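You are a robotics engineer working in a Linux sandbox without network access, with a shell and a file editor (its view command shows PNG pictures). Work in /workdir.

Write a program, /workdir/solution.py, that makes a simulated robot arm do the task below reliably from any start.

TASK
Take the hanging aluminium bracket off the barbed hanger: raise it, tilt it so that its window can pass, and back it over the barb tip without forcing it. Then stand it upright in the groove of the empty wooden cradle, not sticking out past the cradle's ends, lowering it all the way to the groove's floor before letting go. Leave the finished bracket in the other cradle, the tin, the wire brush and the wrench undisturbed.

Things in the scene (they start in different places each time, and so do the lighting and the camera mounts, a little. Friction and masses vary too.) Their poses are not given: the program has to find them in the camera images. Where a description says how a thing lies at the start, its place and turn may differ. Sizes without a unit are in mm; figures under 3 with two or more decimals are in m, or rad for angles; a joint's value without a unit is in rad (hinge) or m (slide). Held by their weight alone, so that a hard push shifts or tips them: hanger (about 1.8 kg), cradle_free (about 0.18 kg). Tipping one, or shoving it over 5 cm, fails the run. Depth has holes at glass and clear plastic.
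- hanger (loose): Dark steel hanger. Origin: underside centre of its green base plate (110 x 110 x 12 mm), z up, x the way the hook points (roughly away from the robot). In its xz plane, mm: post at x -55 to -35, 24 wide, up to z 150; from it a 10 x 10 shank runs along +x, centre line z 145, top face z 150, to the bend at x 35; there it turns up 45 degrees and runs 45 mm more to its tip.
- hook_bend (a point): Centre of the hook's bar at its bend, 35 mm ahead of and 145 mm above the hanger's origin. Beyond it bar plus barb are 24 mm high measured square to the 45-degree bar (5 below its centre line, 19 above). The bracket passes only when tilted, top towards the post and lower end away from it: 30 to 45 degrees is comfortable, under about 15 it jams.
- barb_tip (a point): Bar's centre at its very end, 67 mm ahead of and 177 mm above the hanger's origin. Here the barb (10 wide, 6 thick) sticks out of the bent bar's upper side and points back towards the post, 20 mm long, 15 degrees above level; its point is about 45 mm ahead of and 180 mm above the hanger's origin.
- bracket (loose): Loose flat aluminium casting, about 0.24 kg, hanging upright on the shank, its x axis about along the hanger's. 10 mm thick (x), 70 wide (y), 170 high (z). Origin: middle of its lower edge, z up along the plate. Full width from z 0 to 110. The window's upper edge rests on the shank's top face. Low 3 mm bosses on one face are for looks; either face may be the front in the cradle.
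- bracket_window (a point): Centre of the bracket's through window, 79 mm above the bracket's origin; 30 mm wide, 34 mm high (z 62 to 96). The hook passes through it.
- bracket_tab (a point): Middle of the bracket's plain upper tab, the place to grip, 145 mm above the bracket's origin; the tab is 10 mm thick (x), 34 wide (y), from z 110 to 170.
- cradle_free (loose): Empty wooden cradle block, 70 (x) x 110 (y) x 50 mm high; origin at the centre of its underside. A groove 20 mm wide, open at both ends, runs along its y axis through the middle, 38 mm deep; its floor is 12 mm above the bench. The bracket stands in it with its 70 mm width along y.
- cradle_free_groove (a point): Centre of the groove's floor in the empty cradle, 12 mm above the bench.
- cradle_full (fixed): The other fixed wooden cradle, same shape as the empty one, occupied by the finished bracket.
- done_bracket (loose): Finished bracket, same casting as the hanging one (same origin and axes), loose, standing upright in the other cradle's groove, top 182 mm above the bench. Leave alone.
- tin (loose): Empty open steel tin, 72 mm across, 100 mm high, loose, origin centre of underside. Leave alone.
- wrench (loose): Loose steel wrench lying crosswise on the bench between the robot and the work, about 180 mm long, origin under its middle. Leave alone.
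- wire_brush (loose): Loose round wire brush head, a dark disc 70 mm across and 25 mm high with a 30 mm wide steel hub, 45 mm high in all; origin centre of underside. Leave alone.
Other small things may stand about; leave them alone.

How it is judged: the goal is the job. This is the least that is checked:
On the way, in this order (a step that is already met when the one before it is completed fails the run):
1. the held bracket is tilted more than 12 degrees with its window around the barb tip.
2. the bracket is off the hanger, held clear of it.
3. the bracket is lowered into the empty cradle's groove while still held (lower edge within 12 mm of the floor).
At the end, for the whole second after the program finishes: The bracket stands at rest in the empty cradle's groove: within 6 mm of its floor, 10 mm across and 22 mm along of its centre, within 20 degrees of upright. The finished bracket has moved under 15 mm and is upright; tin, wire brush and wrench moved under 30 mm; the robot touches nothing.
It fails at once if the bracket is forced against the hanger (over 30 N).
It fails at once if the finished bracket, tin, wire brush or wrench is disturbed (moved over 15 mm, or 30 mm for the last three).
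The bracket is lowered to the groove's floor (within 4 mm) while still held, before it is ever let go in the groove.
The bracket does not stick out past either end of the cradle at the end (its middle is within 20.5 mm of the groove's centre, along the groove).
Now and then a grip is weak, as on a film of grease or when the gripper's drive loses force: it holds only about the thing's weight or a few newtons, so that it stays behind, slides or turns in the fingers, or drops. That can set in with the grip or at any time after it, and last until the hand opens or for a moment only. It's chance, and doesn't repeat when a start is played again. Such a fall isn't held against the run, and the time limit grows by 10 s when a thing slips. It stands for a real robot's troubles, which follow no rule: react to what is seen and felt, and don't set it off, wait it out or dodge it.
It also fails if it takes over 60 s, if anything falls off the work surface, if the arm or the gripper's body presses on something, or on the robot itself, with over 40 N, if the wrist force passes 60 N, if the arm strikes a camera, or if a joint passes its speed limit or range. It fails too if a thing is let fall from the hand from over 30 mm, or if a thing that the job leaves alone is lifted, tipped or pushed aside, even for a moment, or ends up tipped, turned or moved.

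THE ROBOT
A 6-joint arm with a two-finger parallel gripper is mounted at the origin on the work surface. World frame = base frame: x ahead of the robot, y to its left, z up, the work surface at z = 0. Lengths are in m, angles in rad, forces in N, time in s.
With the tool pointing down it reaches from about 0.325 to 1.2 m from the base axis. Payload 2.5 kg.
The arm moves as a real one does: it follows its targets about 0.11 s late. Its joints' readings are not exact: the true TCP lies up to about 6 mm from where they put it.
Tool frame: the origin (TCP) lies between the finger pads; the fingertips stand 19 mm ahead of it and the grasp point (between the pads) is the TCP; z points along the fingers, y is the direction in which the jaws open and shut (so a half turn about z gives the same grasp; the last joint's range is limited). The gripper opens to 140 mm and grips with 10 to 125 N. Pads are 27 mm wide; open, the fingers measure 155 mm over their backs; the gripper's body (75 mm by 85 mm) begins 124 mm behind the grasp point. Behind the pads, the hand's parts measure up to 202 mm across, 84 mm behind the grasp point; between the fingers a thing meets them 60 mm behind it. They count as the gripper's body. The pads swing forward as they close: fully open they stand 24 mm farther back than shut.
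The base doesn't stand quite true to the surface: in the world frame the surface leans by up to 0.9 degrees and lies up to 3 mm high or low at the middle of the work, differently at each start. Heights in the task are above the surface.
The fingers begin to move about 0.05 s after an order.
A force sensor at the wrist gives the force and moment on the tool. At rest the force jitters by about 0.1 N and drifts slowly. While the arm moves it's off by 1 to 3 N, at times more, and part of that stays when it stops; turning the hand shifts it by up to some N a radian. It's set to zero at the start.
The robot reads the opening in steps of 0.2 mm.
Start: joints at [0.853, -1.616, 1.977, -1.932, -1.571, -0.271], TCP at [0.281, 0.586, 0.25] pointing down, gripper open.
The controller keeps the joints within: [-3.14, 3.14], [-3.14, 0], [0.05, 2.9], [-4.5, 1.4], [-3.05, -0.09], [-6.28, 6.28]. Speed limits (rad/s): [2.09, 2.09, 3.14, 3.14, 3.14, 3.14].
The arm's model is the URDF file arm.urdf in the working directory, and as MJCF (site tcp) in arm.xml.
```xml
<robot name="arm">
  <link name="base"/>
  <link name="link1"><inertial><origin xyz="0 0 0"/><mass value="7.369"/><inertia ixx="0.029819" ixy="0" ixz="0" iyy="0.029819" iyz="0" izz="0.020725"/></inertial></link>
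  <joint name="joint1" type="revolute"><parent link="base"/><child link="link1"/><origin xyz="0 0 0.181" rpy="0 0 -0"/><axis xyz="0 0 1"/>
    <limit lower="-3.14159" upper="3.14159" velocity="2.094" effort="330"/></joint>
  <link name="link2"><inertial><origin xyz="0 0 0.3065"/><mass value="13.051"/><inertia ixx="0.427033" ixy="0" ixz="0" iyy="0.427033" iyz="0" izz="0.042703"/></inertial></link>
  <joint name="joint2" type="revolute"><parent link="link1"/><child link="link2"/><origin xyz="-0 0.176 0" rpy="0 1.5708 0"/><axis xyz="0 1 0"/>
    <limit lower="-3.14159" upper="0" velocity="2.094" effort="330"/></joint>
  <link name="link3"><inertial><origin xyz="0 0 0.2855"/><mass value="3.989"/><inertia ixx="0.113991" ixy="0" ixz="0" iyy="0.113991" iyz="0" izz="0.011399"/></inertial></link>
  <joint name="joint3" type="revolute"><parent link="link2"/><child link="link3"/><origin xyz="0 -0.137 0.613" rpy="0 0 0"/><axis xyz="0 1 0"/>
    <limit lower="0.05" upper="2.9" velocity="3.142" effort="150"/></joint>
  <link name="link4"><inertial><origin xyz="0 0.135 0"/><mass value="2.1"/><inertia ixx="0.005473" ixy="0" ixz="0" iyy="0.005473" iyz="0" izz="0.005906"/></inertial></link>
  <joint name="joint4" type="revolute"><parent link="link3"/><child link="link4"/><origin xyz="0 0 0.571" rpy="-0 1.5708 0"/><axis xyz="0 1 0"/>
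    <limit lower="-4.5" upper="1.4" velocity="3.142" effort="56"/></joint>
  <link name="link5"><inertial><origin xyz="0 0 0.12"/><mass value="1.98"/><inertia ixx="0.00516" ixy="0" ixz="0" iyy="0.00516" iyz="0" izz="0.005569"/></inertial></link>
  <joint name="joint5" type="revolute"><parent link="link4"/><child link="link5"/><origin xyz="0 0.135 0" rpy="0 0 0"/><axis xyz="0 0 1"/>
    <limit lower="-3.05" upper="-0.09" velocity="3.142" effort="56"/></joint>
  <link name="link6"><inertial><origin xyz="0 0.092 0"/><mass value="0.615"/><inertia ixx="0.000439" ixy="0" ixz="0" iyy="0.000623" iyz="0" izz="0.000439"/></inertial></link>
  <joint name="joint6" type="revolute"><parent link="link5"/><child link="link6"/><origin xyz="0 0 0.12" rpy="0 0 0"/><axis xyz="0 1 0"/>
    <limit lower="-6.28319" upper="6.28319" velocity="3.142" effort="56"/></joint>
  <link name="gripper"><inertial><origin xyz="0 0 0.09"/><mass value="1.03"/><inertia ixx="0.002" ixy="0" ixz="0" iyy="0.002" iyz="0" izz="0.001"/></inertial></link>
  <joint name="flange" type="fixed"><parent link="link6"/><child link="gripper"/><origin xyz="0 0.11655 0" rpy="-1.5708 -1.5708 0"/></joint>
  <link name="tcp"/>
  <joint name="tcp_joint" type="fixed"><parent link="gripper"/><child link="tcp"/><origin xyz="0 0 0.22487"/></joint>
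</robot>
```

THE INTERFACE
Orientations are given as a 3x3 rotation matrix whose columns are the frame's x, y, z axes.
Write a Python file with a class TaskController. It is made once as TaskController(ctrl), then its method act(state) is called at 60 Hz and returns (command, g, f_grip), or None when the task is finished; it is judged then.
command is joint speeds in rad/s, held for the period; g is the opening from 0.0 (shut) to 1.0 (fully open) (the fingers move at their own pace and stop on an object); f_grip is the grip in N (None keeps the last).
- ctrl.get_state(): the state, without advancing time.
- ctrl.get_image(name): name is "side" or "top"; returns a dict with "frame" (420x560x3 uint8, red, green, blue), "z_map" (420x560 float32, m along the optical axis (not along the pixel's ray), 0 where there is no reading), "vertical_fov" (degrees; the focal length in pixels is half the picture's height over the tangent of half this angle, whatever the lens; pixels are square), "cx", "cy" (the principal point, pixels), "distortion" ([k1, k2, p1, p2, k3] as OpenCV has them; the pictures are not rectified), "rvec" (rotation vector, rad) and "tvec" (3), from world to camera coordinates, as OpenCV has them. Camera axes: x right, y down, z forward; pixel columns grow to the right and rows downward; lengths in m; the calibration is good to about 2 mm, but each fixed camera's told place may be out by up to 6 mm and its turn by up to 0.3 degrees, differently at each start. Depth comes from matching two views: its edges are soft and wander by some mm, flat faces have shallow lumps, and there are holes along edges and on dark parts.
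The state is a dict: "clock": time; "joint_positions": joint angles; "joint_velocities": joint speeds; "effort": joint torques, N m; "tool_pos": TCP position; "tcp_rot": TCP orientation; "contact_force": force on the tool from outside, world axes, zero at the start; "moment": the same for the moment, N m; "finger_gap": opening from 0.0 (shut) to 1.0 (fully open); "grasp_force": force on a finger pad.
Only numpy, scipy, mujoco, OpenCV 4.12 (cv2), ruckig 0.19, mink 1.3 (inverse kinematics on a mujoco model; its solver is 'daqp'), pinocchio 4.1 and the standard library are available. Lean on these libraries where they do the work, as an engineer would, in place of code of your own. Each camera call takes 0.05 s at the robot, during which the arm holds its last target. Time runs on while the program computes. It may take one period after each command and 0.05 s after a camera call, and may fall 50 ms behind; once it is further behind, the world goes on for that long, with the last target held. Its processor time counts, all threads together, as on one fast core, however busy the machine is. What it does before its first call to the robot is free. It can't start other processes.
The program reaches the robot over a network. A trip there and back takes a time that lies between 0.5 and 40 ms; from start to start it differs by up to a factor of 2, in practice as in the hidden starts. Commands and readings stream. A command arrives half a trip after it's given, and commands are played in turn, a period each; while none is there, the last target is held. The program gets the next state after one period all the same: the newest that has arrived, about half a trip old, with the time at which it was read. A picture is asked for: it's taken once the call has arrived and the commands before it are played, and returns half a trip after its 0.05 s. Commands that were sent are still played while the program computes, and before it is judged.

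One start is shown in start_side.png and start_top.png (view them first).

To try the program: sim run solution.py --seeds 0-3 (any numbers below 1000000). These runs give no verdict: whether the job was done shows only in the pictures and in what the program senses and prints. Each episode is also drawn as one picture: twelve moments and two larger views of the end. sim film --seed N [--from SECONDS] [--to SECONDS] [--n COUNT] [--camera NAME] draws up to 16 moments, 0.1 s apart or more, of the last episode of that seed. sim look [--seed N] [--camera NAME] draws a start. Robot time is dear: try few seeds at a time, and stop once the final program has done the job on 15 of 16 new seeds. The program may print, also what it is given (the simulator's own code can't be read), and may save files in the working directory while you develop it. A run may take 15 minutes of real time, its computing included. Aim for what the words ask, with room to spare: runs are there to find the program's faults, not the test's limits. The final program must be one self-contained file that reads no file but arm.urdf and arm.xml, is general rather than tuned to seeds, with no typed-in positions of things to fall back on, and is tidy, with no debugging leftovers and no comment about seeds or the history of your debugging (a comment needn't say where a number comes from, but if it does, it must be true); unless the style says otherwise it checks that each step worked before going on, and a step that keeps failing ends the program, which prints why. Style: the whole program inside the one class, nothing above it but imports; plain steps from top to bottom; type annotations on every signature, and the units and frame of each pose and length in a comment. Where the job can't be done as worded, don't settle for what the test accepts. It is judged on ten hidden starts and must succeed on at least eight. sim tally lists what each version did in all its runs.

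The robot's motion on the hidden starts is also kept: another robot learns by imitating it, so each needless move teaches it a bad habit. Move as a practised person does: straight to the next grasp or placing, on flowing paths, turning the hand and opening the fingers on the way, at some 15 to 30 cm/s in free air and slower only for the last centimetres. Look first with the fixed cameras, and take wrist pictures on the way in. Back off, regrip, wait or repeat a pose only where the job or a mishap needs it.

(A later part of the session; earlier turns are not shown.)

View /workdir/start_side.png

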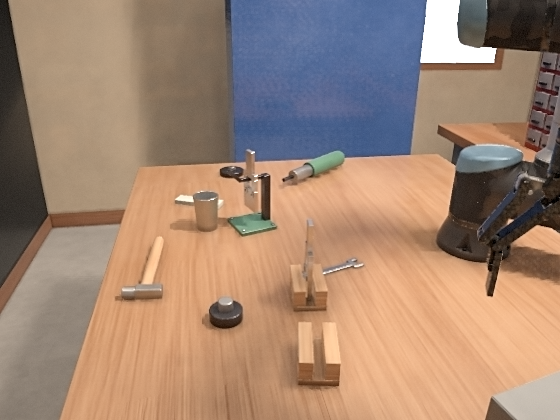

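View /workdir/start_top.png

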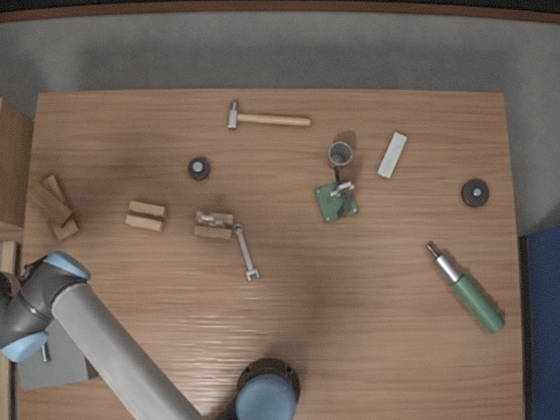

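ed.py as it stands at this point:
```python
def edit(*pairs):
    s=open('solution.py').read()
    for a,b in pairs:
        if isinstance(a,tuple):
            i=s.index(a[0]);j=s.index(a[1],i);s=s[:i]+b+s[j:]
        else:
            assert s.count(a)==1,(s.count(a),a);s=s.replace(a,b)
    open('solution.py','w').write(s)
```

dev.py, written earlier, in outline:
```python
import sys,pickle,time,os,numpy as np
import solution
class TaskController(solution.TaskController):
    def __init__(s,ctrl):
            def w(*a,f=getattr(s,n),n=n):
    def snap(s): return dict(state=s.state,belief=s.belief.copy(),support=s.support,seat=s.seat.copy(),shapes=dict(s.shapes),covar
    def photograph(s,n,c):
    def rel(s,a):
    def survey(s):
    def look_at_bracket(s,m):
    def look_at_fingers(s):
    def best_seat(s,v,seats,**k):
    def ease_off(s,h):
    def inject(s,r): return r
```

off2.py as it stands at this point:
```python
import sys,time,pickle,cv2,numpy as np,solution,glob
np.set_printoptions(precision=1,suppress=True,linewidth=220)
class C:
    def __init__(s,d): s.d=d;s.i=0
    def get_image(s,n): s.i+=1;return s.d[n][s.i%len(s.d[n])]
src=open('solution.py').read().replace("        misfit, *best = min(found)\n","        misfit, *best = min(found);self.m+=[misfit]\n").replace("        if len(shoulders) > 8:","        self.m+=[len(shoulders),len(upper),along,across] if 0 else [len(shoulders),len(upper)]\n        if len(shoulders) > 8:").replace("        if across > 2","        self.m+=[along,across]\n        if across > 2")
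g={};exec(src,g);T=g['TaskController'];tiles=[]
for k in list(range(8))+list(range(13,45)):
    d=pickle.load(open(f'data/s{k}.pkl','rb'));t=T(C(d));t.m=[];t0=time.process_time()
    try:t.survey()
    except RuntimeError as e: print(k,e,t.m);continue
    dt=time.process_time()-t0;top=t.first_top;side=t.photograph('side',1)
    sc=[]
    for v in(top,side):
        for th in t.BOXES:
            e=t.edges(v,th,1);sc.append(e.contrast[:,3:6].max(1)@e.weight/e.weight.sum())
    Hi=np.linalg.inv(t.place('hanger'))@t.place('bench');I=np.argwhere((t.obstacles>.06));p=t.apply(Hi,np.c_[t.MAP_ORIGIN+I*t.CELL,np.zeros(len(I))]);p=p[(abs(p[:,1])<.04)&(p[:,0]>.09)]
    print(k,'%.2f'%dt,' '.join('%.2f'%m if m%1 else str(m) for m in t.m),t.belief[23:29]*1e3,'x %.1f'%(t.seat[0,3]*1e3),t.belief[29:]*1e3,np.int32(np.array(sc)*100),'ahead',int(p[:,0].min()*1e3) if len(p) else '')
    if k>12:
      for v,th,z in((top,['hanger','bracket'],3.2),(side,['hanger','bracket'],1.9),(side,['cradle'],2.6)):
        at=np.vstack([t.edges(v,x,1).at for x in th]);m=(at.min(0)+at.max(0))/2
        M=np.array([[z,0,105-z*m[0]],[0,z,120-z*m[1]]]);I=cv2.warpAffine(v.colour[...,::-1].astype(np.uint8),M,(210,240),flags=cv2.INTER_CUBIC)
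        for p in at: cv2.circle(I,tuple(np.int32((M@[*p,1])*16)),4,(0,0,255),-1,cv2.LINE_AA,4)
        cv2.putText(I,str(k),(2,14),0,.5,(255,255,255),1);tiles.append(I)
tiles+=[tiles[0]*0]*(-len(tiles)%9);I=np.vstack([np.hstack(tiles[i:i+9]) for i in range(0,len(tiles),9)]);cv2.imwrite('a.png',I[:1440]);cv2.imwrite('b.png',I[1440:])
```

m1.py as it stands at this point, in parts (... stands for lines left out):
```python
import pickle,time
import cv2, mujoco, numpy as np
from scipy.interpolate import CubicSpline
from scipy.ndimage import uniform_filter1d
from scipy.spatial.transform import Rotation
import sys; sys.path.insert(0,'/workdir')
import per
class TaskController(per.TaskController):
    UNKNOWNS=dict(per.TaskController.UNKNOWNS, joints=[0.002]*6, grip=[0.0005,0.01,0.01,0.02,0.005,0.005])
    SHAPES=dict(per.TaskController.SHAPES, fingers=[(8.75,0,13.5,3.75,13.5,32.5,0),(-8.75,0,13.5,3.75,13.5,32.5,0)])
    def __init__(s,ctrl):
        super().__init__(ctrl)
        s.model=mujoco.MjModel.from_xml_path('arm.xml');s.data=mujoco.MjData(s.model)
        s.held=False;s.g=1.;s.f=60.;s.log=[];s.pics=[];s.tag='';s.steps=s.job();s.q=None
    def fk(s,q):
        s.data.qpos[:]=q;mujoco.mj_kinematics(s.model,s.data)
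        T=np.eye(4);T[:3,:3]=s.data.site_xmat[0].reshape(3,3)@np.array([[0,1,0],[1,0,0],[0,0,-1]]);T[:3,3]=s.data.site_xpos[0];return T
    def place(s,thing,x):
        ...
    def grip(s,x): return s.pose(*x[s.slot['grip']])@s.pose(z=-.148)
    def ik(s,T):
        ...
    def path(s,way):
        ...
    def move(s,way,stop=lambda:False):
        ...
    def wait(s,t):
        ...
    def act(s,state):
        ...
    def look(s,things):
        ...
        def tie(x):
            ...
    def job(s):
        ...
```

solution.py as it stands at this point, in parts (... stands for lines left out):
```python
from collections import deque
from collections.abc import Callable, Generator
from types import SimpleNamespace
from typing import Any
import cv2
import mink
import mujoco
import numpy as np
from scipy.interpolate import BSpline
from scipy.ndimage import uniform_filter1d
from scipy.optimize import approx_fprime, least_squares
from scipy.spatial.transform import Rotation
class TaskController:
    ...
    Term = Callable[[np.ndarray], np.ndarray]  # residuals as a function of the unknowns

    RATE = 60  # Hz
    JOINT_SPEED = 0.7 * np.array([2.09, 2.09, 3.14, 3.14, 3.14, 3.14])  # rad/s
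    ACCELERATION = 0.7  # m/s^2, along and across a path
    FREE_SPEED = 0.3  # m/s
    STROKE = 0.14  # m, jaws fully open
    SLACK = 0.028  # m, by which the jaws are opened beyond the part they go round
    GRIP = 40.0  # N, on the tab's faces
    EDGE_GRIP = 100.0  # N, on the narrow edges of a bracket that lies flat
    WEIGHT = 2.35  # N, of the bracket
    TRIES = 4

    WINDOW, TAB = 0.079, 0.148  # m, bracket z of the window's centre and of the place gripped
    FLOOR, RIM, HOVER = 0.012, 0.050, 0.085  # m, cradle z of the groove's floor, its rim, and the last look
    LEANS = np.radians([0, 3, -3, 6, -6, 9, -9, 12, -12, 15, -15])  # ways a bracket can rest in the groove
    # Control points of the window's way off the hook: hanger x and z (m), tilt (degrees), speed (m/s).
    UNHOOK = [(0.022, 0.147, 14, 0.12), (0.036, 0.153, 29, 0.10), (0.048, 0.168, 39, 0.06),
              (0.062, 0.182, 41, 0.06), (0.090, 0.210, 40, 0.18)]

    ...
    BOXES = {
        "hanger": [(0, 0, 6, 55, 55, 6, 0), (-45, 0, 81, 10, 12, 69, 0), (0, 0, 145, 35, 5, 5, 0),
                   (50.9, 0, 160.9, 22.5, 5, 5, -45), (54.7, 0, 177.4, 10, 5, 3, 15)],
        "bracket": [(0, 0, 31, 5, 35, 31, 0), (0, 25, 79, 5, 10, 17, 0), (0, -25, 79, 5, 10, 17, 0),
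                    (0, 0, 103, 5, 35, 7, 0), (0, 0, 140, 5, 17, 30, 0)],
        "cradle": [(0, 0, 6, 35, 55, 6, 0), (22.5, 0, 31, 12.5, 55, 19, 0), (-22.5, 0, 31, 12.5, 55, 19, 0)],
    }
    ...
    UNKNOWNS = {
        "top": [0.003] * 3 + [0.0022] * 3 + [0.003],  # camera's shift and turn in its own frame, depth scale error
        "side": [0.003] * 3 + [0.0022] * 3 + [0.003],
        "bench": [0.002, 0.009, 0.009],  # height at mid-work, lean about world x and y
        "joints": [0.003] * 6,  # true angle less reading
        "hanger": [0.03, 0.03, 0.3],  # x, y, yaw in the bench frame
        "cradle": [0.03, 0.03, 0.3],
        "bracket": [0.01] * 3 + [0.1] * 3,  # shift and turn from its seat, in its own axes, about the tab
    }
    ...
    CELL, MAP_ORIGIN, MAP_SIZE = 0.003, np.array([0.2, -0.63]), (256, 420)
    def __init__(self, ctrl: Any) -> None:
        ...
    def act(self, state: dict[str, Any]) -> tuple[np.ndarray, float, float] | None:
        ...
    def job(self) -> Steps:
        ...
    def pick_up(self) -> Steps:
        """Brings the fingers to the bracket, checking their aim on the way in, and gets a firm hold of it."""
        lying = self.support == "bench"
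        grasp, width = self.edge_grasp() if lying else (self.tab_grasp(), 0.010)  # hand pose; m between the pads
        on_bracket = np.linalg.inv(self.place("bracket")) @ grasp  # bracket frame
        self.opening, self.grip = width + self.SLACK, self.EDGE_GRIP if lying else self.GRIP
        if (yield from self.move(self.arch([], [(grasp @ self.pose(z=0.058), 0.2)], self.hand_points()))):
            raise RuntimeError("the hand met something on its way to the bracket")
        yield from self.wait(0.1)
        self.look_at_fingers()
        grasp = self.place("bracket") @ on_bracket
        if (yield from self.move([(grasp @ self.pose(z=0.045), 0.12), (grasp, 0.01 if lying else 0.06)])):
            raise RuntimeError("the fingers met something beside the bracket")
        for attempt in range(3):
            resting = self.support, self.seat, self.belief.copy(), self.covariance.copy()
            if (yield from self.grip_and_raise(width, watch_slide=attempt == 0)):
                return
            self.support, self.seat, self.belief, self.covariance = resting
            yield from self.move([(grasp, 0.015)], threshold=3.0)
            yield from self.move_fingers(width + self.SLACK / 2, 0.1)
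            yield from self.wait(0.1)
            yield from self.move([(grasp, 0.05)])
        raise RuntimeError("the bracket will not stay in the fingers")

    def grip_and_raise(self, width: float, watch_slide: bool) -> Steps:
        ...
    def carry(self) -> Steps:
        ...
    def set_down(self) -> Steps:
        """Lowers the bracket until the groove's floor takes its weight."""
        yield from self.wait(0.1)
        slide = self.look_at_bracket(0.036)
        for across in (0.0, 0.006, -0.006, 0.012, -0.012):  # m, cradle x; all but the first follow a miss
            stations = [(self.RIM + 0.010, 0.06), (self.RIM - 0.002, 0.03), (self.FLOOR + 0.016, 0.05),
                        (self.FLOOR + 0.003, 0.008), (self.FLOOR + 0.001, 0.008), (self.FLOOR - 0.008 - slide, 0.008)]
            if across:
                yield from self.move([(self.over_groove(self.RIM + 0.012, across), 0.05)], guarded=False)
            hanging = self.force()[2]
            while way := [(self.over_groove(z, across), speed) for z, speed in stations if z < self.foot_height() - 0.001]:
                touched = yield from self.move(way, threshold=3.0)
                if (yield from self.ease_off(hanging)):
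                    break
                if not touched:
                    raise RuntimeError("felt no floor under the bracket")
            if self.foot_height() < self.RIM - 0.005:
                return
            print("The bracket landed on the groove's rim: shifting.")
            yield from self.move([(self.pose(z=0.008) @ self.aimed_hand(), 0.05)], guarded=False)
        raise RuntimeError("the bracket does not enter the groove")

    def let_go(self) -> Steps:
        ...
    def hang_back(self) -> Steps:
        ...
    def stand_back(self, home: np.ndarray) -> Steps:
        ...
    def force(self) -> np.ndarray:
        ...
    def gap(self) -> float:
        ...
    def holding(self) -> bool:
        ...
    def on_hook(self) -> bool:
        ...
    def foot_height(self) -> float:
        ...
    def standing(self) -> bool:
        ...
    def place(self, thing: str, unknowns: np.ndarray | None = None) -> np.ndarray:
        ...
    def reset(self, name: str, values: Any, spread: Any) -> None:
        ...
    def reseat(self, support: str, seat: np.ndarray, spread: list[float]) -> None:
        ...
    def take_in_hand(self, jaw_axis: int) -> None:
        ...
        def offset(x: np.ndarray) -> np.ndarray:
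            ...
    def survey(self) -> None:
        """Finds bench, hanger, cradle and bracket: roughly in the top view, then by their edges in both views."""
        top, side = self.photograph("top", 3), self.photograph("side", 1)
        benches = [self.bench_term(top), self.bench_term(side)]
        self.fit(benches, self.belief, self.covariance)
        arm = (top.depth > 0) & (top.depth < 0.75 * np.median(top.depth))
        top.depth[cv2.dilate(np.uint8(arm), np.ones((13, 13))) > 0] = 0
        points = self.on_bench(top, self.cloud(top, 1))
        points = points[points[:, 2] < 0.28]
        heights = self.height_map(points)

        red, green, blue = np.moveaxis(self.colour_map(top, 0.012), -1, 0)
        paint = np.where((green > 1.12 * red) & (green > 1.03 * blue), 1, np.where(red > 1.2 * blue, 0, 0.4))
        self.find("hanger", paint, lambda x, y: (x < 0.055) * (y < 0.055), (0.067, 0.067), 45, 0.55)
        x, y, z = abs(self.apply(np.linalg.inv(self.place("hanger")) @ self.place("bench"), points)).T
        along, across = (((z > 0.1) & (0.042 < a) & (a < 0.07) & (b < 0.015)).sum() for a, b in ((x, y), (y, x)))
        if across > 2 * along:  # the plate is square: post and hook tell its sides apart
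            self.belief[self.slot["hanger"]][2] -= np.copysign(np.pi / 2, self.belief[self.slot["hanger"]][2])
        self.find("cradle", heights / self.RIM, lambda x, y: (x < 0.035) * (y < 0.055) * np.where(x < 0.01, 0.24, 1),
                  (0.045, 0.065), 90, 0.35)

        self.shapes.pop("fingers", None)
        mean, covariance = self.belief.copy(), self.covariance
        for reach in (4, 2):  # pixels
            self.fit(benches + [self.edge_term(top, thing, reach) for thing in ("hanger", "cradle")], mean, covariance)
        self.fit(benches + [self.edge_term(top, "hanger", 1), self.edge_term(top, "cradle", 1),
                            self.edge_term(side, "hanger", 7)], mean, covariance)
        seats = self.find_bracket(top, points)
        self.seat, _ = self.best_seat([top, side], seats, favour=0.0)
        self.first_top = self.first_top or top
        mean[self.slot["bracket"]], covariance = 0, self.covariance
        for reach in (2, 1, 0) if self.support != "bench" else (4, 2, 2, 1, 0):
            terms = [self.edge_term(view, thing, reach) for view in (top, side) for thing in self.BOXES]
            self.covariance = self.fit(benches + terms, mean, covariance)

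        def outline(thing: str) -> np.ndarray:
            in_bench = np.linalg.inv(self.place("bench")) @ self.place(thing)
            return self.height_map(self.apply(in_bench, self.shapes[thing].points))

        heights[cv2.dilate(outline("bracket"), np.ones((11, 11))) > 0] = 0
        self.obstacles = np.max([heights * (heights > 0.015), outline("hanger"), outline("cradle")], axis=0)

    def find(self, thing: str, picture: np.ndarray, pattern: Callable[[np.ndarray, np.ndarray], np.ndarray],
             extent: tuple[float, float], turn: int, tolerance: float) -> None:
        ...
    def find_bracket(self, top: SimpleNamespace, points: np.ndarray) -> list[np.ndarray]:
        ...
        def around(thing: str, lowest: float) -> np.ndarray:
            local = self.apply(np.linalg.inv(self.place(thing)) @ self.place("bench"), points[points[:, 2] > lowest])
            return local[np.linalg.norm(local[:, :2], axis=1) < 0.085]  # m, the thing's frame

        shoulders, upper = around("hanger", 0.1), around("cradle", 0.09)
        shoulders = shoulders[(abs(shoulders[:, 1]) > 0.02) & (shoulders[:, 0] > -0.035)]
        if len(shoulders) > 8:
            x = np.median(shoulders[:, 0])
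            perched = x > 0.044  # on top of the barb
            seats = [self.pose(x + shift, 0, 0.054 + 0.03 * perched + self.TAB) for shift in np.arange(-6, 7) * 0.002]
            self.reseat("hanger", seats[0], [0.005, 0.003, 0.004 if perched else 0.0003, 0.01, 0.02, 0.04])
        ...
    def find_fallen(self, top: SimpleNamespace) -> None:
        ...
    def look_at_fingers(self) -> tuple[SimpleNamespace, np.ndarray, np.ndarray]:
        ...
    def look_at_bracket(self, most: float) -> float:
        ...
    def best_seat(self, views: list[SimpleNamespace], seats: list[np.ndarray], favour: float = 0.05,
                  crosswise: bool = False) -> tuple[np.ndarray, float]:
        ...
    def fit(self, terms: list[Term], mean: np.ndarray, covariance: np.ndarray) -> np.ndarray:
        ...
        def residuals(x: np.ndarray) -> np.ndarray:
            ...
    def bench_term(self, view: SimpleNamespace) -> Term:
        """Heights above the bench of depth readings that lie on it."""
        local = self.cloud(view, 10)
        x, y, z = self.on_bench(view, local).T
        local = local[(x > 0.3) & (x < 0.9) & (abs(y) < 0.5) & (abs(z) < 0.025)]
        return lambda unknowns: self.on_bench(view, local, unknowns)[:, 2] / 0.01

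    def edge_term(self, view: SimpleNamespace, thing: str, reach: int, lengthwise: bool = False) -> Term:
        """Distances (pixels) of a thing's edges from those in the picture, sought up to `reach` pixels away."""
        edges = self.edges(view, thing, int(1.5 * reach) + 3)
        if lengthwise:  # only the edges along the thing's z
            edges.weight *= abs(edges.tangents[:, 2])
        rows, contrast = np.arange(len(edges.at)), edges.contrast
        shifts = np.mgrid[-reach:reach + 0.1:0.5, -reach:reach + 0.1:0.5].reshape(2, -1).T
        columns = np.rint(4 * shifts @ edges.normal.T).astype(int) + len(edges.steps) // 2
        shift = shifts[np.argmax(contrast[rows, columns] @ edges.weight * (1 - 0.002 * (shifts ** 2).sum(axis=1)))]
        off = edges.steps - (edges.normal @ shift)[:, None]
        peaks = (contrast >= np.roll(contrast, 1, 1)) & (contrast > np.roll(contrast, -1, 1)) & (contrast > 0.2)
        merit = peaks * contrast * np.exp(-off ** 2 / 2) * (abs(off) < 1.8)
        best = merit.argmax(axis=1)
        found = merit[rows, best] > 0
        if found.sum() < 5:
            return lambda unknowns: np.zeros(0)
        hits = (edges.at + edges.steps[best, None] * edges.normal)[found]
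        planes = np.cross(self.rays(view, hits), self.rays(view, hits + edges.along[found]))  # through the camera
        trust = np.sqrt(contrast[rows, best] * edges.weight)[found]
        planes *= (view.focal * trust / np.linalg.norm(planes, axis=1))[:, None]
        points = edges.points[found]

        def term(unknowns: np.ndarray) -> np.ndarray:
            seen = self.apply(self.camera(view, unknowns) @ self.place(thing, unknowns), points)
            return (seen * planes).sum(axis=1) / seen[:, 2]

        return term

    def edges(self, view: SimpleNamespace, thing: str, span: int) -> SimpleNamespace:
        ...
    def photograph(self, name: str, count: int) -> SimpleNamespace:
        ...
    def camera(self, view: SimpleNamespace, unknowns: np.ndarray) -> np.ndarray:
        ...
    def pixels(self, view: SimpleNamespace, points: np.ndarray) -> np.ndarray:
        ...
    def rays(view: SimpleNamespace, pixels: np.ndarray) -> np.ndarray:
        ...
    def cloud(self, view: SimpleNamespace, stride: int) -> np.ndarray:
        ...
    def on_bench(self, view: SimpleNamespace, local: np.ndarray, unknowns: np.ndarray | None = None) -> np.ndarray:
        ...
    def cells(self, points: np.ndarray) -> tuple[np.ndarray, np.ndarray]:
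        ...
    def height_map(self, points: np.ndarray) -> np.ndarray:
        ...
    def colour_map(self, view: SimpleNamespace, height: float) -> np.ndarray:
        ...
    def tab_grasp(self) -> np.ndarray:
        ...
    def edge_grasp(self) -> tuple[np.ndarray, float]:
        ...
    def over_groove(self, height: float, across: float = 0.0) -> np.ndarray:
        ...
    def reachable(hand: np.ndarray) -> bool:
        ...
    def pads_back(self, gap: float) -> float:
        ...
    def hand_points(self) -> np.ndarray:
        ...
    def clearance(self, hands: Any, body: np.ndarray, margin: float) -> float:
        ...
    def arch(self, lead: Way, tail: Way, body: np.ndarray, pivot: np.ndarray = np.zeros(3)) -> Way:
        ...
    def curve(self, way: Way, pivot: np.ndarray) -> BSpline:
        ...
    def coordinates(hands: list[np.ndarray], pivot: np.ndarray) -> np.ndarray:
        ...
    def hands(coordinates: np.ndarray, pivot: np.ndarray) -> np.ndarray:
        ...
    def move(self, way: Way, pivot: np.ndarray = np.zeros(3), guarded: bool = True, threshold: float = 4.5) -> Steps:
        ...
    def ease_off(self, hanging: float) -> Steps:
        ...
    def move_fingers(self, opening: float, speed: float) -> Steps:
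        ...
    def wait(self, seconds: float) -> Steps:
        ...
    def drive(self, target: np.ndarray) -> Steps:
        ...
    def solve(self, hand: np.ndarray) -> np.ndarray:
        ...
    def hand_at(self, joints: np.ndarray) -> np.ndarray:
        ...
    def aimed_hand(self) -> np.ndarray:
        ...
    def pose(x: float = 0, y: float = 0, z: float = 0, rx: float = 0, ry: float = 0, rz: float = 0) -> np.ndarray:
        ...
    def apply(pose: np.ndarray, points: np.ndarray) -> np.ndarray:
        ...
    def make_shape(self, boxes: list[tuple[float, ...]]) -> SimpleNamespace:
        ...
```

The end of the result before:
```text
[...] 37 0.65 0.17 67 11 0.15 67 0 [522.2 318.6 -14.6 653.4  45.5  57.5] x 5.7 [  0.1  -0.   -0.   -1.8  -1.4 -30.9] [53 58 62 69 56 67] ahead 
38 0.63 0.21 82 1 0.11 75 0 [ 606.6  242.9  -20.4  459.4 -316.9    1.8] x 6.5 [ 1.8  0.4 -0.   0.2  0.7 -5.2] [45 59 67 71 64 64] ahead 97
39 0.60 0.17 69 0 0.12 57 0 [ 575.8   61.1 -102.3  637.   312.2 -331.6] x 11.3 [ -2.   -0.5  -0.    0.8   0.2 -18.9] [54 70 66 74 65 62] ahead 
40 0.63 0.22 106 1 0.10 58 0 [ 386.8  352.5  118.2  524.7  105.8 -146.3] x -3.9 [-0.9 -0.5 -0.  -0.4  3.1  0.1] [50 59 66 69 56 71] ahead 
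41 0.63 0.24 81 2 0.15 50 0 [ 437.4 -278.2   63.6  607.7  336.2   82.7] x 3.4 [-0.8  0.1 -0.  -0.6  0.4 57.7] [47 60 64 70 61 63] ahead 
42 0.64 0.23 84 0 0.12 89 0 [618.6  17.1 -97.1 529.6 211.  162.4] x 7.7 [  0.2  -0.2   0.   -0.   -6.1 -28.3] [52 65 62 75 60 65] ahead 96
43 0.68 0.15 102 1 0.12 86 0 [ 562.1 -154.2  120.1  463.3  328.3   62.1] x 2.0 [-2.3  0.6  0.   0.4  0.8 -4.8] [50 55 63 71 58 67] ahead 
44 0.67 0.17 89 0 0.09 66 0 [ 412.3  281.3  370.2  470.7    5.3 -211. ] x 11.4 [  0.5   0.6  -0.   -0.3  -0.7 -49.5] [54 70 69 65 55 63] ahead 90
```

```bash
cd /workdir; python - <<'E'
from ed import edit
edit(("        self.find(\"hanger\", paint,","        paint *= cv2.dilate(np.uint8(heights > 0.12), np.ones((45, 45)))  # the plate lies under something tall\n        self.find(\"hanger\", paint,"),
("reach: int, lengthwise: bool = False) -> Term:","reach: int, turn: float = 0.0,\n                  lengthwise: bool = False) -> Term:"),
("sought up to `reach` pixels away.\"\"\"","sought up to `reach` pixels away\n        and up to `turn` (rad) about the vertical. With `lengthwise`, only the edges along the thing's z count.\"\"\""),
("        if lengthwise:  # only the edges along the thing's z\n","        if lengthwise:\n"),
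("int(1.5 * reach) + 3)","int(1.5 * reach + 40 * turn) + 3)"),
(("        columns = np.rint(4 * shifts","        peaks = "),'''        points = self.apply(self.place(thing), edges.points)
        turned = self.pixels(view, points + np.cross([0, 0, turn], points - points.mean(axis=0)))
        swings = np.outer(np.linspace(-1, 1, 9 if turn else 1), ((turned - edges.at) * edges.normal).sum(axis=1))
        guesses = (swings[:, None] + shifts @ edges.normal.T).reshape(-1, len(rows))  # pixels across each edge
        columns = (np.rint(4 * guesses).astype(int) + len(edges.steps) // 2).clip(0, len(edges.steps) - 1)
        scores = contrast[rows, columns] @ edges.weight * np.tile(1 - 0.002 * (shifts ** 2).sum(axis=1), len(swings))
        off = edges.steps - guesses[scores.argmax(), :, None]
'''),
("self.edge_term(top, thing, reach) for thing in (\"hanger\", \"cradle\")","self.edge_term(top, thing, reach, 0.02 * reach) for thing in (\"hanger\", \"cradle\")"),
("self.edge_term(view, thing, reach) for view in (top, side)","self.edge_term(view, thing, reach, 0.02 * reach) for view in (top, side)"),
)
s=open('off2.py').read()
a=s.index("    Hi=np");b=s.index("    print(k,'%.2f'%dt")
s=s[:a]+"""    Hi=np.linalg.inv(t.place('hanger'))@t.place('bench');n,lab,st,ce=cv2.connectedComponentsWithStats(np.uint8((t.obstacles>.055)&(t.obstacles<.11)));p=t.apply(Hi,np.c_[t.MAP_ORIGIN+ce[:,::-1]*t.CELL,np.zeros(n)])[(st[:,4]>100)&(st[:,4]<2000)];p=p[(abs(p[:,1])<.085)&(p[:,0]>.09)]\n"""+s[b:]
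s=s.replace("int(p[:,0].min()*1e3) if len(p) else ''","p[:,:2].ravel()*1e3")
open('off2.py','w').write(s)
E
OMP_NUM_THREADS=1 OPENBLAS_NUM_THREADS=1 python off2.py
```

View /workdir/a.png

```text
0 0.68 0.23 76 0 0.15 69 0 [ 463.4 -198.1 -388.9  680.9  -24.3  185.1] x -6.2 [-0.1 -0.  -0.  -1.2  3.7 40.9] [46 61 63 67 51 71] ahead [160.5  70.5]
1 0.66 0.15 67 0 0.14 69 0 [529.9  52.4 110.2 575.4 255.5  20.2] x -3.9 [ -1.2  -0.1  -0.   -0.1  -1.1 -20. ] [49 53 68 71 55 68] ahead []
2 0.66 0.19 65 0 0.13 38 0 [ 509.2  323.2 -226.1  673.8   52.  -354.7] x 10.3 [ -0.1  -0.4   0.    0.1 -19.3 -30.9] [57 59 67 74 46 70] ahead []
3 0.67 0.14 77 1 0.07 62 0 [ 403.  -291.6 -280.5  478.2   32.6  375.8] x 9.6 [-0.7  0.1  0.   1.  -8.6 39.8] [51 63 73 74 70 58] ahead []
4 0.66 0.16 112 4 0.11 58 0 [ 519.5  181.4 -316.4  538.4  -91.4 -267.3] x 10.1 [ 0.5 -0.1  0.   0.4 -0.6 65.4] [43 57 67 74 70 61] ahead []
5 0.68 0.12 68 0 0.10 55 0 [ 549.2   61.3 -108.9  556.4 -306.6 -211.1] x -6.7 [-0.6 -0.3  0.  -1.   3.9 46.6] [51 58 65 76 55 65] ahead []
6 0.66 0.22 87 0 0.10 36 0 [ 475.2 -327.2  -85.3  543.7  309.9 -136.4] x 13.4 [ -2.4   1.8   0.    0.8  -5.2 -30.8] [47 55 60 76 71 65] ahead []
7 0.68 0.19 99 0 0.13 69 0 [ 433.9 -307.4 -240.1  553.3  120.4  259. ] x 3.6 [-0.8 -0.3  0.  -0.2  6.2 38. ] [49 58 67 70 61 68] ahead []
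13 0.66 0.13 64 0 0.14 24 0 [ 416.5  159.  -479.1  675.6   97.1  186.8] x 4.9 [ 0.7  0.2 -0.   0.3 -0.5 30.3] [51 59 70 72 57 68] ahead []
14 0.66 0.20 69 0 0.10 68 0 [507.6 -14.2 318.2 429.6 319.7  60. ] x -0.1 [ 0.3 -0.6  0.  -1.7 -2.6 27.2] [50 64 69 74 64 63] ahead []
15 0.64 0.24 54 0 0.12 25 0 [ 434.8  167.1 -513.6  480.6 -230.5 -130.8] x 14.6 [-0.7  0.3 -0.   0.8 -5.2 -9.1] [48 65 65 72 52 67] ahead []
16 0.67 0.17 92 0 0.13 59 0 [ 561.8 -120.5  178.9  692.3    4.5  282.3] x 6.3 [ 1.9 -1.  -0.  -1.6  1.8  9. ] [57 59 70 77 70 71] ahead []
17 0.67 0.20 98 2 0.13 71 0 [ 567.9 -231.9  256.   499.3    4.6 -296.8] x 6.9 [-0.8  0.9  0.  -0.7 -0.2 43.7] [46 55 68 70 59 65] ahead []
18 0.66 0.09 38 4 0.13 41 0 [ 410.4  327.  -251.3  542.8 -227.9   65.8] x 14.0 [-0.9 -0.5 -0.   0.1  0.8 39. ] [52 58 60 69 54 66] ahead []
19 0.66 0.19 64 0 0.09 30 0 [ 448.   142.3 -567.4  489.1 -109.   254.9] x 18.0 [ -1.2  -0.3   0.   -0.9   0.1 -41.4] [42 62 64 72 51 71] ahead []
20 0.66 0.17 96 1 0.08 56 0 [ 402.9  300.6  121.6  416.8 -274.2  383.4] x -6.6 [ 0.9  1.2  0.1 -0.4  2.8 36.9] [43 54 67 73 71 71] ahead []
21 0.67 0.24 75 0 0.13 64 0 [ 561.6 -287.  -493.5  442.5  362.8 -312.3] x -1.9 [ -1.8  -0.   -0.   -0.3  -2.4 -19.5] [53 53 68 67 59 67] ahead []
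22 0.68 0.24 82 2 0.14 76 0 [ 555.4  286.5 -103.8  647.4  121.2  355.9] x 7.0 [ 1.2  0.7  0.   1.   0.1 57. ] [57 70 71 66 49 64] ahead []
23 0.67 0.12 72 0 0.12 34 0 [ 495.8  302.1 -312.8  630.4   99.7 -216.1] x 2.7 [ 0.6 -0.5 -0.  -2.2  1.1 29.7] [53 59 65 76 62 65] ahead []
24 0.68 0.23 73 0 0.11 43 0 [ 396.2  318.5  118.1  510.6  -64.7 -325. ] x -5.3 [ -2.1  -0.3  -0.    0.1   1.6 -55.4] [53 67 61 69 56 61] ahead []
25 0.68 0.25 76 0 0.10 62 0 [ 530.7 -157.1 -136.7  643.7  -44.1  209. ] x 5.2 [ 0.9  0.5  0.  -0.9  7.1 59.2] [50 65 68 79 63 65] ahead [151.  -58.4]
26 0.66 0.19 50 0 0.11 39 0 [ 614.7   -1.7   58.   403.7 -379.1 -276.1] x -2.8 [-1.2 -0.5 -0.   0.6  1.9 53. ] [47 64 68 75 60 70] ahead []
27 0.66 0.12 68 0 0.20 66 0 [ 458.9  248.6 -204.9  712.7    5.  -235.8] x 13.4 [-0.1  0.1 -0.   1.  -0.9 39. ] [52 61 67 74 61 71] ahead []
28 0.64 0.22 75 1 0.13 87 0 [ 536.6  303.1  260.9  653.3 -116.   128.7] x -4.9 [-2.6  0.2 -0.1  1.7  3.6 -2.3] [52 67 67 74 63 65] ahead []
29 0.67 0.19 46 0 0.09 48 0 [ 521.6 -144.7 -519.1  453.5 -302.1 -207.2] x -2.7 [-1.  -0.3 -0.  -0.5 -2.7  6.6] [50 57 64 67 57 66] ahead [180.1  -9. ]
30 0.67 0.15 71 0 0.08 42 0 [ 410.8 -165.9  261.7  395.5  352.1 -310. ] x 1.5 [-0.4 -1.3 -0.  -0.1 -3.  12. ] [58 59 68 75 66 66] ahead []
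31 0.68 0.20 73 1 0.11 66 0 [ 555.8 -331.8 -110.5  512.8  -80.8 -266.7] x -1.7 [-0.4 -0.1 -0.  -2.7  0.2 16.5] [52 57 68 79 67 53] ahead []
32 0.67 0.22 76 0 0.09 57 0 [ 531.9  336.8  -31.4  462.9 -217.1  136.3] x 1.4 [ -0.4  -0.7  -0.   -1.1   1.2 -31.6] [61 62 65 69 52 64] ahead []
33 0.70 0.20 82 0 0.13 68 0 [ 535.7 -244.8  -62.5  578.2   19.5   30.2] x 1.1 [-1.3  0.3 -0.  -1.1 -1.2 37.2] [50 58 61 74 64 60] ahead []
34 0.69 0.28 92 0 0.10 48 0 [ 456.5  385.4  112.3  453.  -200.3  329.4] x -5.5 [ 1.4 -0.2 -0.1  4.2  0.5 54.8] [45 62 71 70 62 68] ahead []
35 0.69 0.26 108 4 0.14 59 0 [ 423.3 -323.7  -20.6  496.8  155.9  325.2] x 0.4 [ -0.7   1.7   0.    0.1  -4.1 -48. ] [48 58 64 74 62 70] ahead [284.6  60. ]
36 0.69 0.20 81 0 0.10 58 0 [ 536.2  -35.8 -215.   573.8  251.2  300.9] x 14.4 [  0.5   0.3   0.    0.1   0.8 -25. ] [49 72 64 78 60 61] ahead []
37 0.70 0.17 67 11 0.15 68 0 [521.5 317.6  -2.  653.   45.5  55.3] x 6.0 [  0.1   0.2  -0.   -1.3  -2.  -42.5] [53 58 63 68 56 67] ahead []
38 0.67 0.21 82 1 0.11 75 0 [ 606.7  243.   -23.   459.4 -316.9    1.5] x 6.6 [ 1.6  0.4 -0.   0.1  0.8 -2.4] [45 59 67 71 64 64] ahead []
39 0.68 0.17 69 0 0.12 56 0 [ 576.    61.  -101.3  637.1  312.2 -331.7] x 9.5 [ -0.3  -0.5  -0.    0.6   0.8 -26. ] [54 70 66 74 65 62] ahead []
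40 0.68 0.22 106 1 0.10 56 0 [ 386.7  352.6  119.1  524.7  105.8 -146.6] x -4.2 [-0.7 -0.5 -0.  -0.3  2.2 -4.8] [49 59 66 69 56 71] ahead []
41 0.68 0.24 81 2 0.15 50 0 [ 437.4 -278.2   62.   607.7  336.1   82.8] x 3.3 [-0.7  0.1 -0.  -0.8  1.1 58.5] [47 60 64 70 61 63] ahead []
42 0.66 0.23 84 0 0.12 89 0 [618.6  17.1 -97.7 529.6 211.  161.9] x 7.6 [  0.3  -0.2   0.   -0.1  -5.1 -31.9] [52 65 62 75 60 65] ahead []
43 0.66 0.15 102 1 0.12 87 0 [ 562.1 -154.3  120.2  463.3  328.3   61.8] x 0.1 [-0.5  0.5  0.   0.2  0.6 -3.4] [50 55 63 71 58 67] ahead []
44 0.66 0.17 89 0 0.09 65 0 [ 412.4  281.7  374.5  470.7    4.9 -210.1] x 11.8 [ -0.3   0.2  -0.   -0.8  -1.7 -55. ] [55 70 69 65 56 63] ahead []
```

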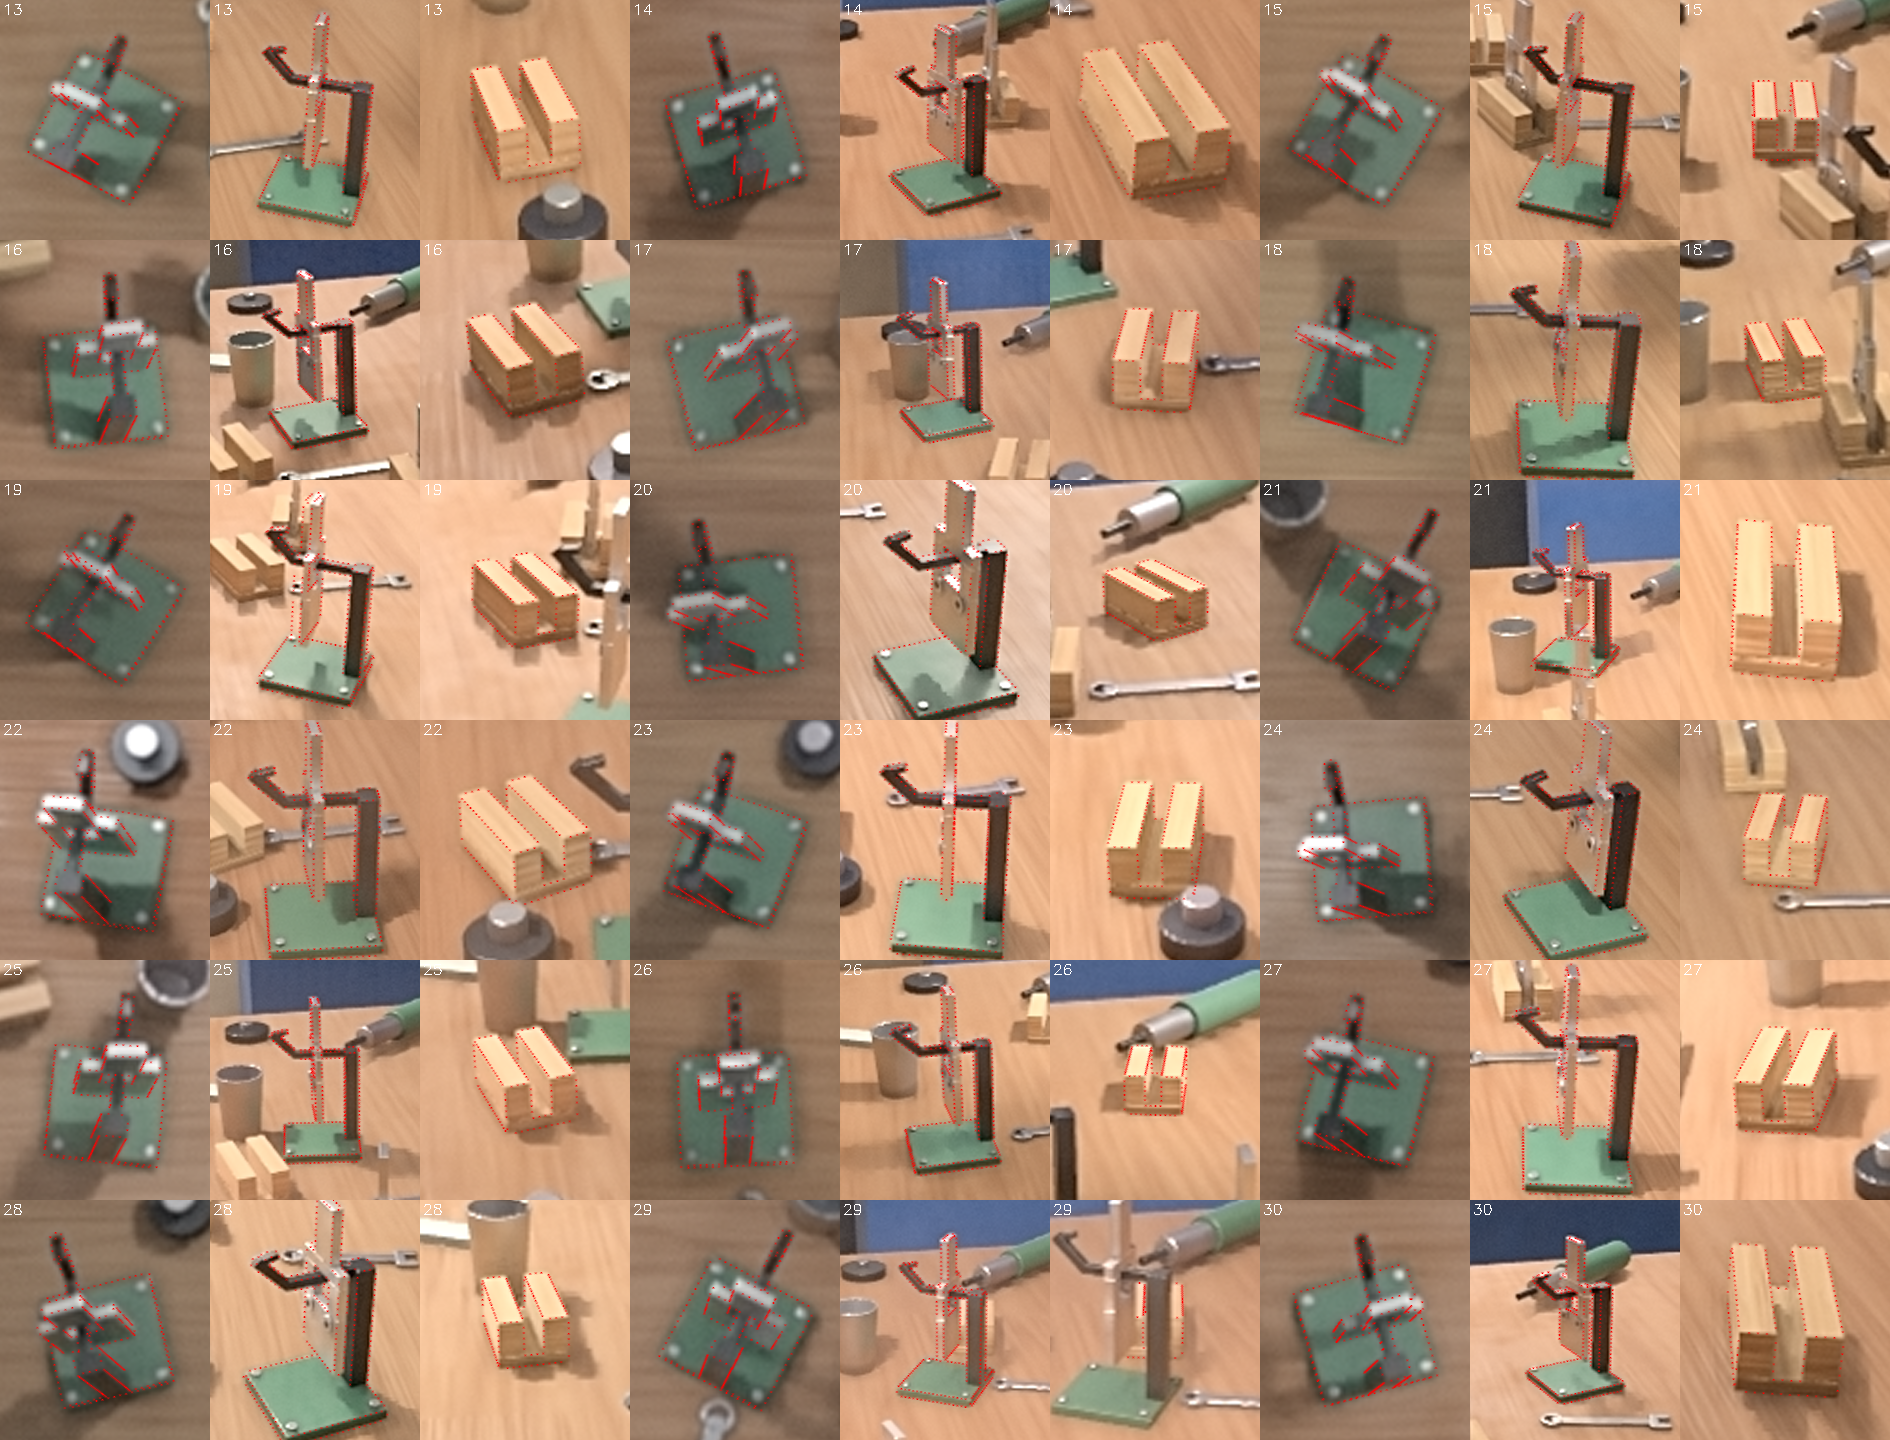

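```bash
cd /workdir; python - <<'E'
from ed import edit
edit(("0.079, 0.148","0.079, 0.152"),("SLACK = 0.028","SLACK = 0.024"),("self.pose(z=0.058), 0.2)","self.pose(z=0.054), 0.2)"),("self.pose(z=0.045), 0.12)","self.pose(z=0.042), 0.12)"),("look_at_bracket(0.036)","look_at_bracket(0.032)"),
("""            self.reseat("hanger", seats[0], [0.005, 0.003, 0.004 if perched else 0.0003, 0.01, 0.02, 0.04])""",
"""            lean = 0.004 if self.first_top is None else 0.04  # rad; once disturbed it may hang askew at the bend
            self.reseat("hanger", seats[0], [0.005, 0.003, 0.004 if perched else 0.0003, 0.01, lean, 0.04])"""))
E
cat > fault.py <<'E'
import sys; sys.path.insert(0,'/workdir')
import dev,numpy as np
class Base(dev.TaskController):
    n=0
    def inject(s,r):
        if s.n==0 and s.support=='fingers' and s.when(): s.n=1;print(' FAULT at %.2f'%s.state['clock'])
        if 0<s.n<=s.TICKS: s.n+=1;return r[0],s.GAP/.14,r[2]
        return r
    def tilt(s): return np.degrees(np.arccos(-s.state['tcp_rot'][2,2]))
E
mk(){ printf "import sys; sys.path.insert(0,'/workdir')\nimport fault\nclass TaskController(fault.Base):\n    TICKS,GAP=$2,$3\n    def when(s): return $4\n" > f_$1.py; }
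mk carry 25 .014 "s.tag=='carry' and not s.on_hook() and s.tilt()<22"
mk hook 25 .014 "s.tag=='carry' and s.tilt()>30"
mk stay 40 .0105 "s.tag=='pick_up'"
mk slide 4 .0105 "s.tag=='carry' and not s.on_hook() and s.tilt()<22"
mk hookslide 4 .0105 "s.tag=='carry' and s.tilt()>25"
mk groove 25 .014 "s.tag=='set_down' and s.foot_height()<.07"
sim run f_carry.py --seeds 14,16,20 | grep -v drawn;  sim run f_hook.py --seeds 13,19 | grep -v drawn
```

```text
seed 14: ran (36.88 s, 2.85 s of it while the program computed)
  peaks (forces smoothed over 0.04 s; joint_speed as a share of its limit): {'wrist_N': 8.81, 'joint_speed': 0.48}
  printed:
     seat 7 0.66
     survey hanger H [507.3 -14.3 315.8] C [429.4 319.6  60.9] B [  0.5  -0.7 133. ]
     aim [ 0.6 -0.7 -0.1]
     look hanger [  0.4  -0.6 142.5] -> [  1.3  -1.  142.7] slide 0.0 F [ 0.1 -0.1 -3. ] grasp 40
     FAULT at 8.67
    9.2 s: the bracket slipped out of the fingers
     seat 0 0.79
     survey bench H [506.3 -15.  316.8] C [428.7 318.8  61.2] B [500.5 255.9   4.3]
     aim [-0.5 -1.4 -1. ]
    17.0 s: the fingers closed to 27 mm, not on the bracket
     seat 0 0.79
     survey bench H [507.  -14.1 314. ] C [429.3 319.7  59.5] B [501.1 256.6   4.4]
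     aim [-0.  -0.2 -0.1]
    26.2 s: the fingers closed to 27 mm, not on the bracket
     seat 0 0.79
     survey bench H [506.9 -14.1 318.8] C [429.4 319.9  60.1] B [501.  256.6   4.5]
     aim [-0.   0.  -0.1]
    35.4 s: the fingers closed to 27 mm, not on the bracket
    Giving up after 4 tries.
      data/d_14897727681.pkl
seed 16: ran (39.43 s, 2.8 s of it while the program computed)
  peaks (forces smoothed over 0.04 s; joint_speed as a share of its limit): {'wrist_N': 6.58, 'joint_speed': 0.45}
  printed:
     seat 8 0.67
     survey hanger H [ 561.8 -120.7  179.5] C [692.3   4.4 281.4] B [  8.1  -0.9 133. ]
     aim [ 1.5 -1.4  1.6]
     look hanger [  8.   -0.8 142.5] -> [  8.6  -1.  142.6] slide 0.0 F [ 0.3  0.3 -2.9] grasp 39
     FAULT at 8.72
    9.2 s: the bracket slipped out of the fingers
     seat 0 0.85
     survey bench H [ 560.3 -120.5  178.1] C [690.8   5.1 276. ] B [758.7  76.3   6.3]
     aim [-0.5 -1.8  0.4]
    18.6 s: the fingers closed to 27 mm, not on the bracket
     seat 0 0.85
     survey bench H [ 560.5 -119.5  176.6] C [691.3   6.3 274.6] B [759.4  77.6   6.3]
     aim [-0.2 -0.3  0. ]
    28.3 s: the fingers closed to 27 mm, not on the bracket
     seat 0 0.85
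     survey bench H [ 560.7 -119.6  178.9] C [691.3   6.2 274.8] B [759.5  77.8   6.1]
     aim [-0.1  0.   0. ]
    38.0 s: the fingers closed to 27 mm, not on the bracket
    Giving up after 4 tries.
      data/d_14902123969.pkl
seed 20: ran (38.43 s, 2.77 s of it while the program computed)
  peaks (forces smoothed over 0.04 s; joint_speed as a share of its limit): {'wrist_N': 10.3, 'joint_speed': 0.51}
  printed:
     seat 8 0.63
     survey hanger H [403.  300.6 120.1] C [ 416.9 -274.2  386.1] B [ -5.7   1.1 133. ]
     aim [-1.  -0.6  1.2]
     look hanger [ -5.8   0.9 142.6] -> [ -5.7   0.6 143. ] slide 0.0 F [-0.5  0.1 -1.9] grasp 39
     FAULT at 7.94
    8.5 s: the bracket slipped out of the fingers
     seat 0 0.80
     survey bench H [404.1 301.3 113.4] C [ 418.3 -273.5  383.4] B [527.6  44.4   5.5]
     aim [-0.4  0.2  0.7]
    18.1 s: the fingers closed to 27 mm, not on the bracket
     seat 0 0.80
     survey bench H [404.2 301.1 113.2] C [ 418.3 -273.4  385.9] B [528.   44.3   5.5]
     aim [0.1 0.3 0.2]
    27.6 s: the fingers closed to 27 mm, not on the bracket
     seat 0 0.80
     survey bench H [404.2 301.  114.5] C [ 418.3 -273.4  384.7] B [528.2  44.3   5.6]
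     aim [-0.4 -0.4 -0. ]
    37.0 s: the fingers closed to 27 mm, not on the bracket
    Giving up after 4 tries.
      data/d_14898580406.pkl
3 run
seed 13: ran (28.87 s, 1.14 s of it while the program computed)
  peaks (forces smoothed over 0.04 s; joint_speed as a share of its limit): {'wrist_N': 10.28, 'joint_speed': 0.39}
  printed:
     seat 7 0.61
     survey hanger H [ 416.6  159.1 -482. ] C [675.8  97.2 185.9] B [  5.6   0.4 133. ]
     aim [-1.5 -1.4  2. ]
     look hanger [  5.5   0.3 142.5] -> [  4.9   0.2 142.4] slide 0.0 F [ 0.3  0.4 -2.6] grasp 47
    Weak grip (squeezing 16 N, carrying 3.0 N, slid 0 mm).
     look hanger [  5.4   0.3 142.5] -> [  5.1   0.  142.7] slide 0.0 F [ 0.7  0.1 -2.4] grasp 39
     FAULT at 8.46
    9.9 s: the bracket caught on the hook
     seat 9 0.49
     survey hanger H [ 430.8  153.  -483.2] C [677.9  97.4 187.1] B [ 22.1   0.1 133. ]
     aim [-0.1 -0.5 -0.5]
     look hanger [ 21.9   0.  142.6] -> [ 21.6   0.1 142.4] slide 0.0 F [-0.3  0.  -2.5] grasp 47
    Weak grip (squeezing 17 N, carrying 2.8 N, slid 0 mm).
     look hanger [ 21.9   0.  142.5] -> [ 21.9  -0.  142.6] slide 0.0 F [ 0.3  0.5 -2.7] grasp 39
     look cradle [-0.4  0.1 84.7] -> [ 3.  -0.8 85.5] slide 0.0 F [ 0.4 -0.1 -3.3] grasp 39
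     ease True [-0.1  0.1 12.8] [ 0.2  0.2 -0.2] 0.38s
     seat 0 0.58
    27.5 s: the bracket stands in the cradle.
      data/d_14946759336.pkl
seed 19: ran (24.84 s, 1.12 s of it while the program computed)
  peaks (forces smoothed over 0.04 s; joint_speed as a share of its limit): {'wrist_N': 9.51, 'joint_speed': 0.62}
  printed:
     seat 10 0.63
     survey hanger H [ 448.3  141.5 -554.4] C [ 489.2 -109.2  256.4] B [ 16.1   0.5 133. ]
     aim [ 1.   0.7 -0.7]
     look hanger [ 16.1   0.6 142.6] -> [ 14.5  -0.1 142.4] slide 0.0 F [ 0.4  0.2 -2.6] grasp 40
     FAULT at 6.29
    7.7 s: the bracket caught on the hook
     seat 5 0.63
     survey hanger H [ 456.4  133.8 -542.8] C [ 487.5 -111.   256.4] B [ 19.4  -0.  133. ]
     aim [ 0.1 -0.1 -0.2]
     look hanger [ 19.3  -0.  142.6] -> [ 19.   -0.1 142.3] slide 0.0 F [ 0.2  0.3 -2.7] grasp 39
     look cradle [-0.3  0.4 84.9] -> [ 4.5 -2.4 84.7] slide 0.0 F [ 0.1  0.  -2.9] grasp 39
     ease True [-0.1  0.1 11.8] [ 0.1  0.5 -0.4] 0.23s
     seat 0 0.69
    23.5 s: the bracket stands in the cradle.
      data/d_14937852955.pkl
2 run
```

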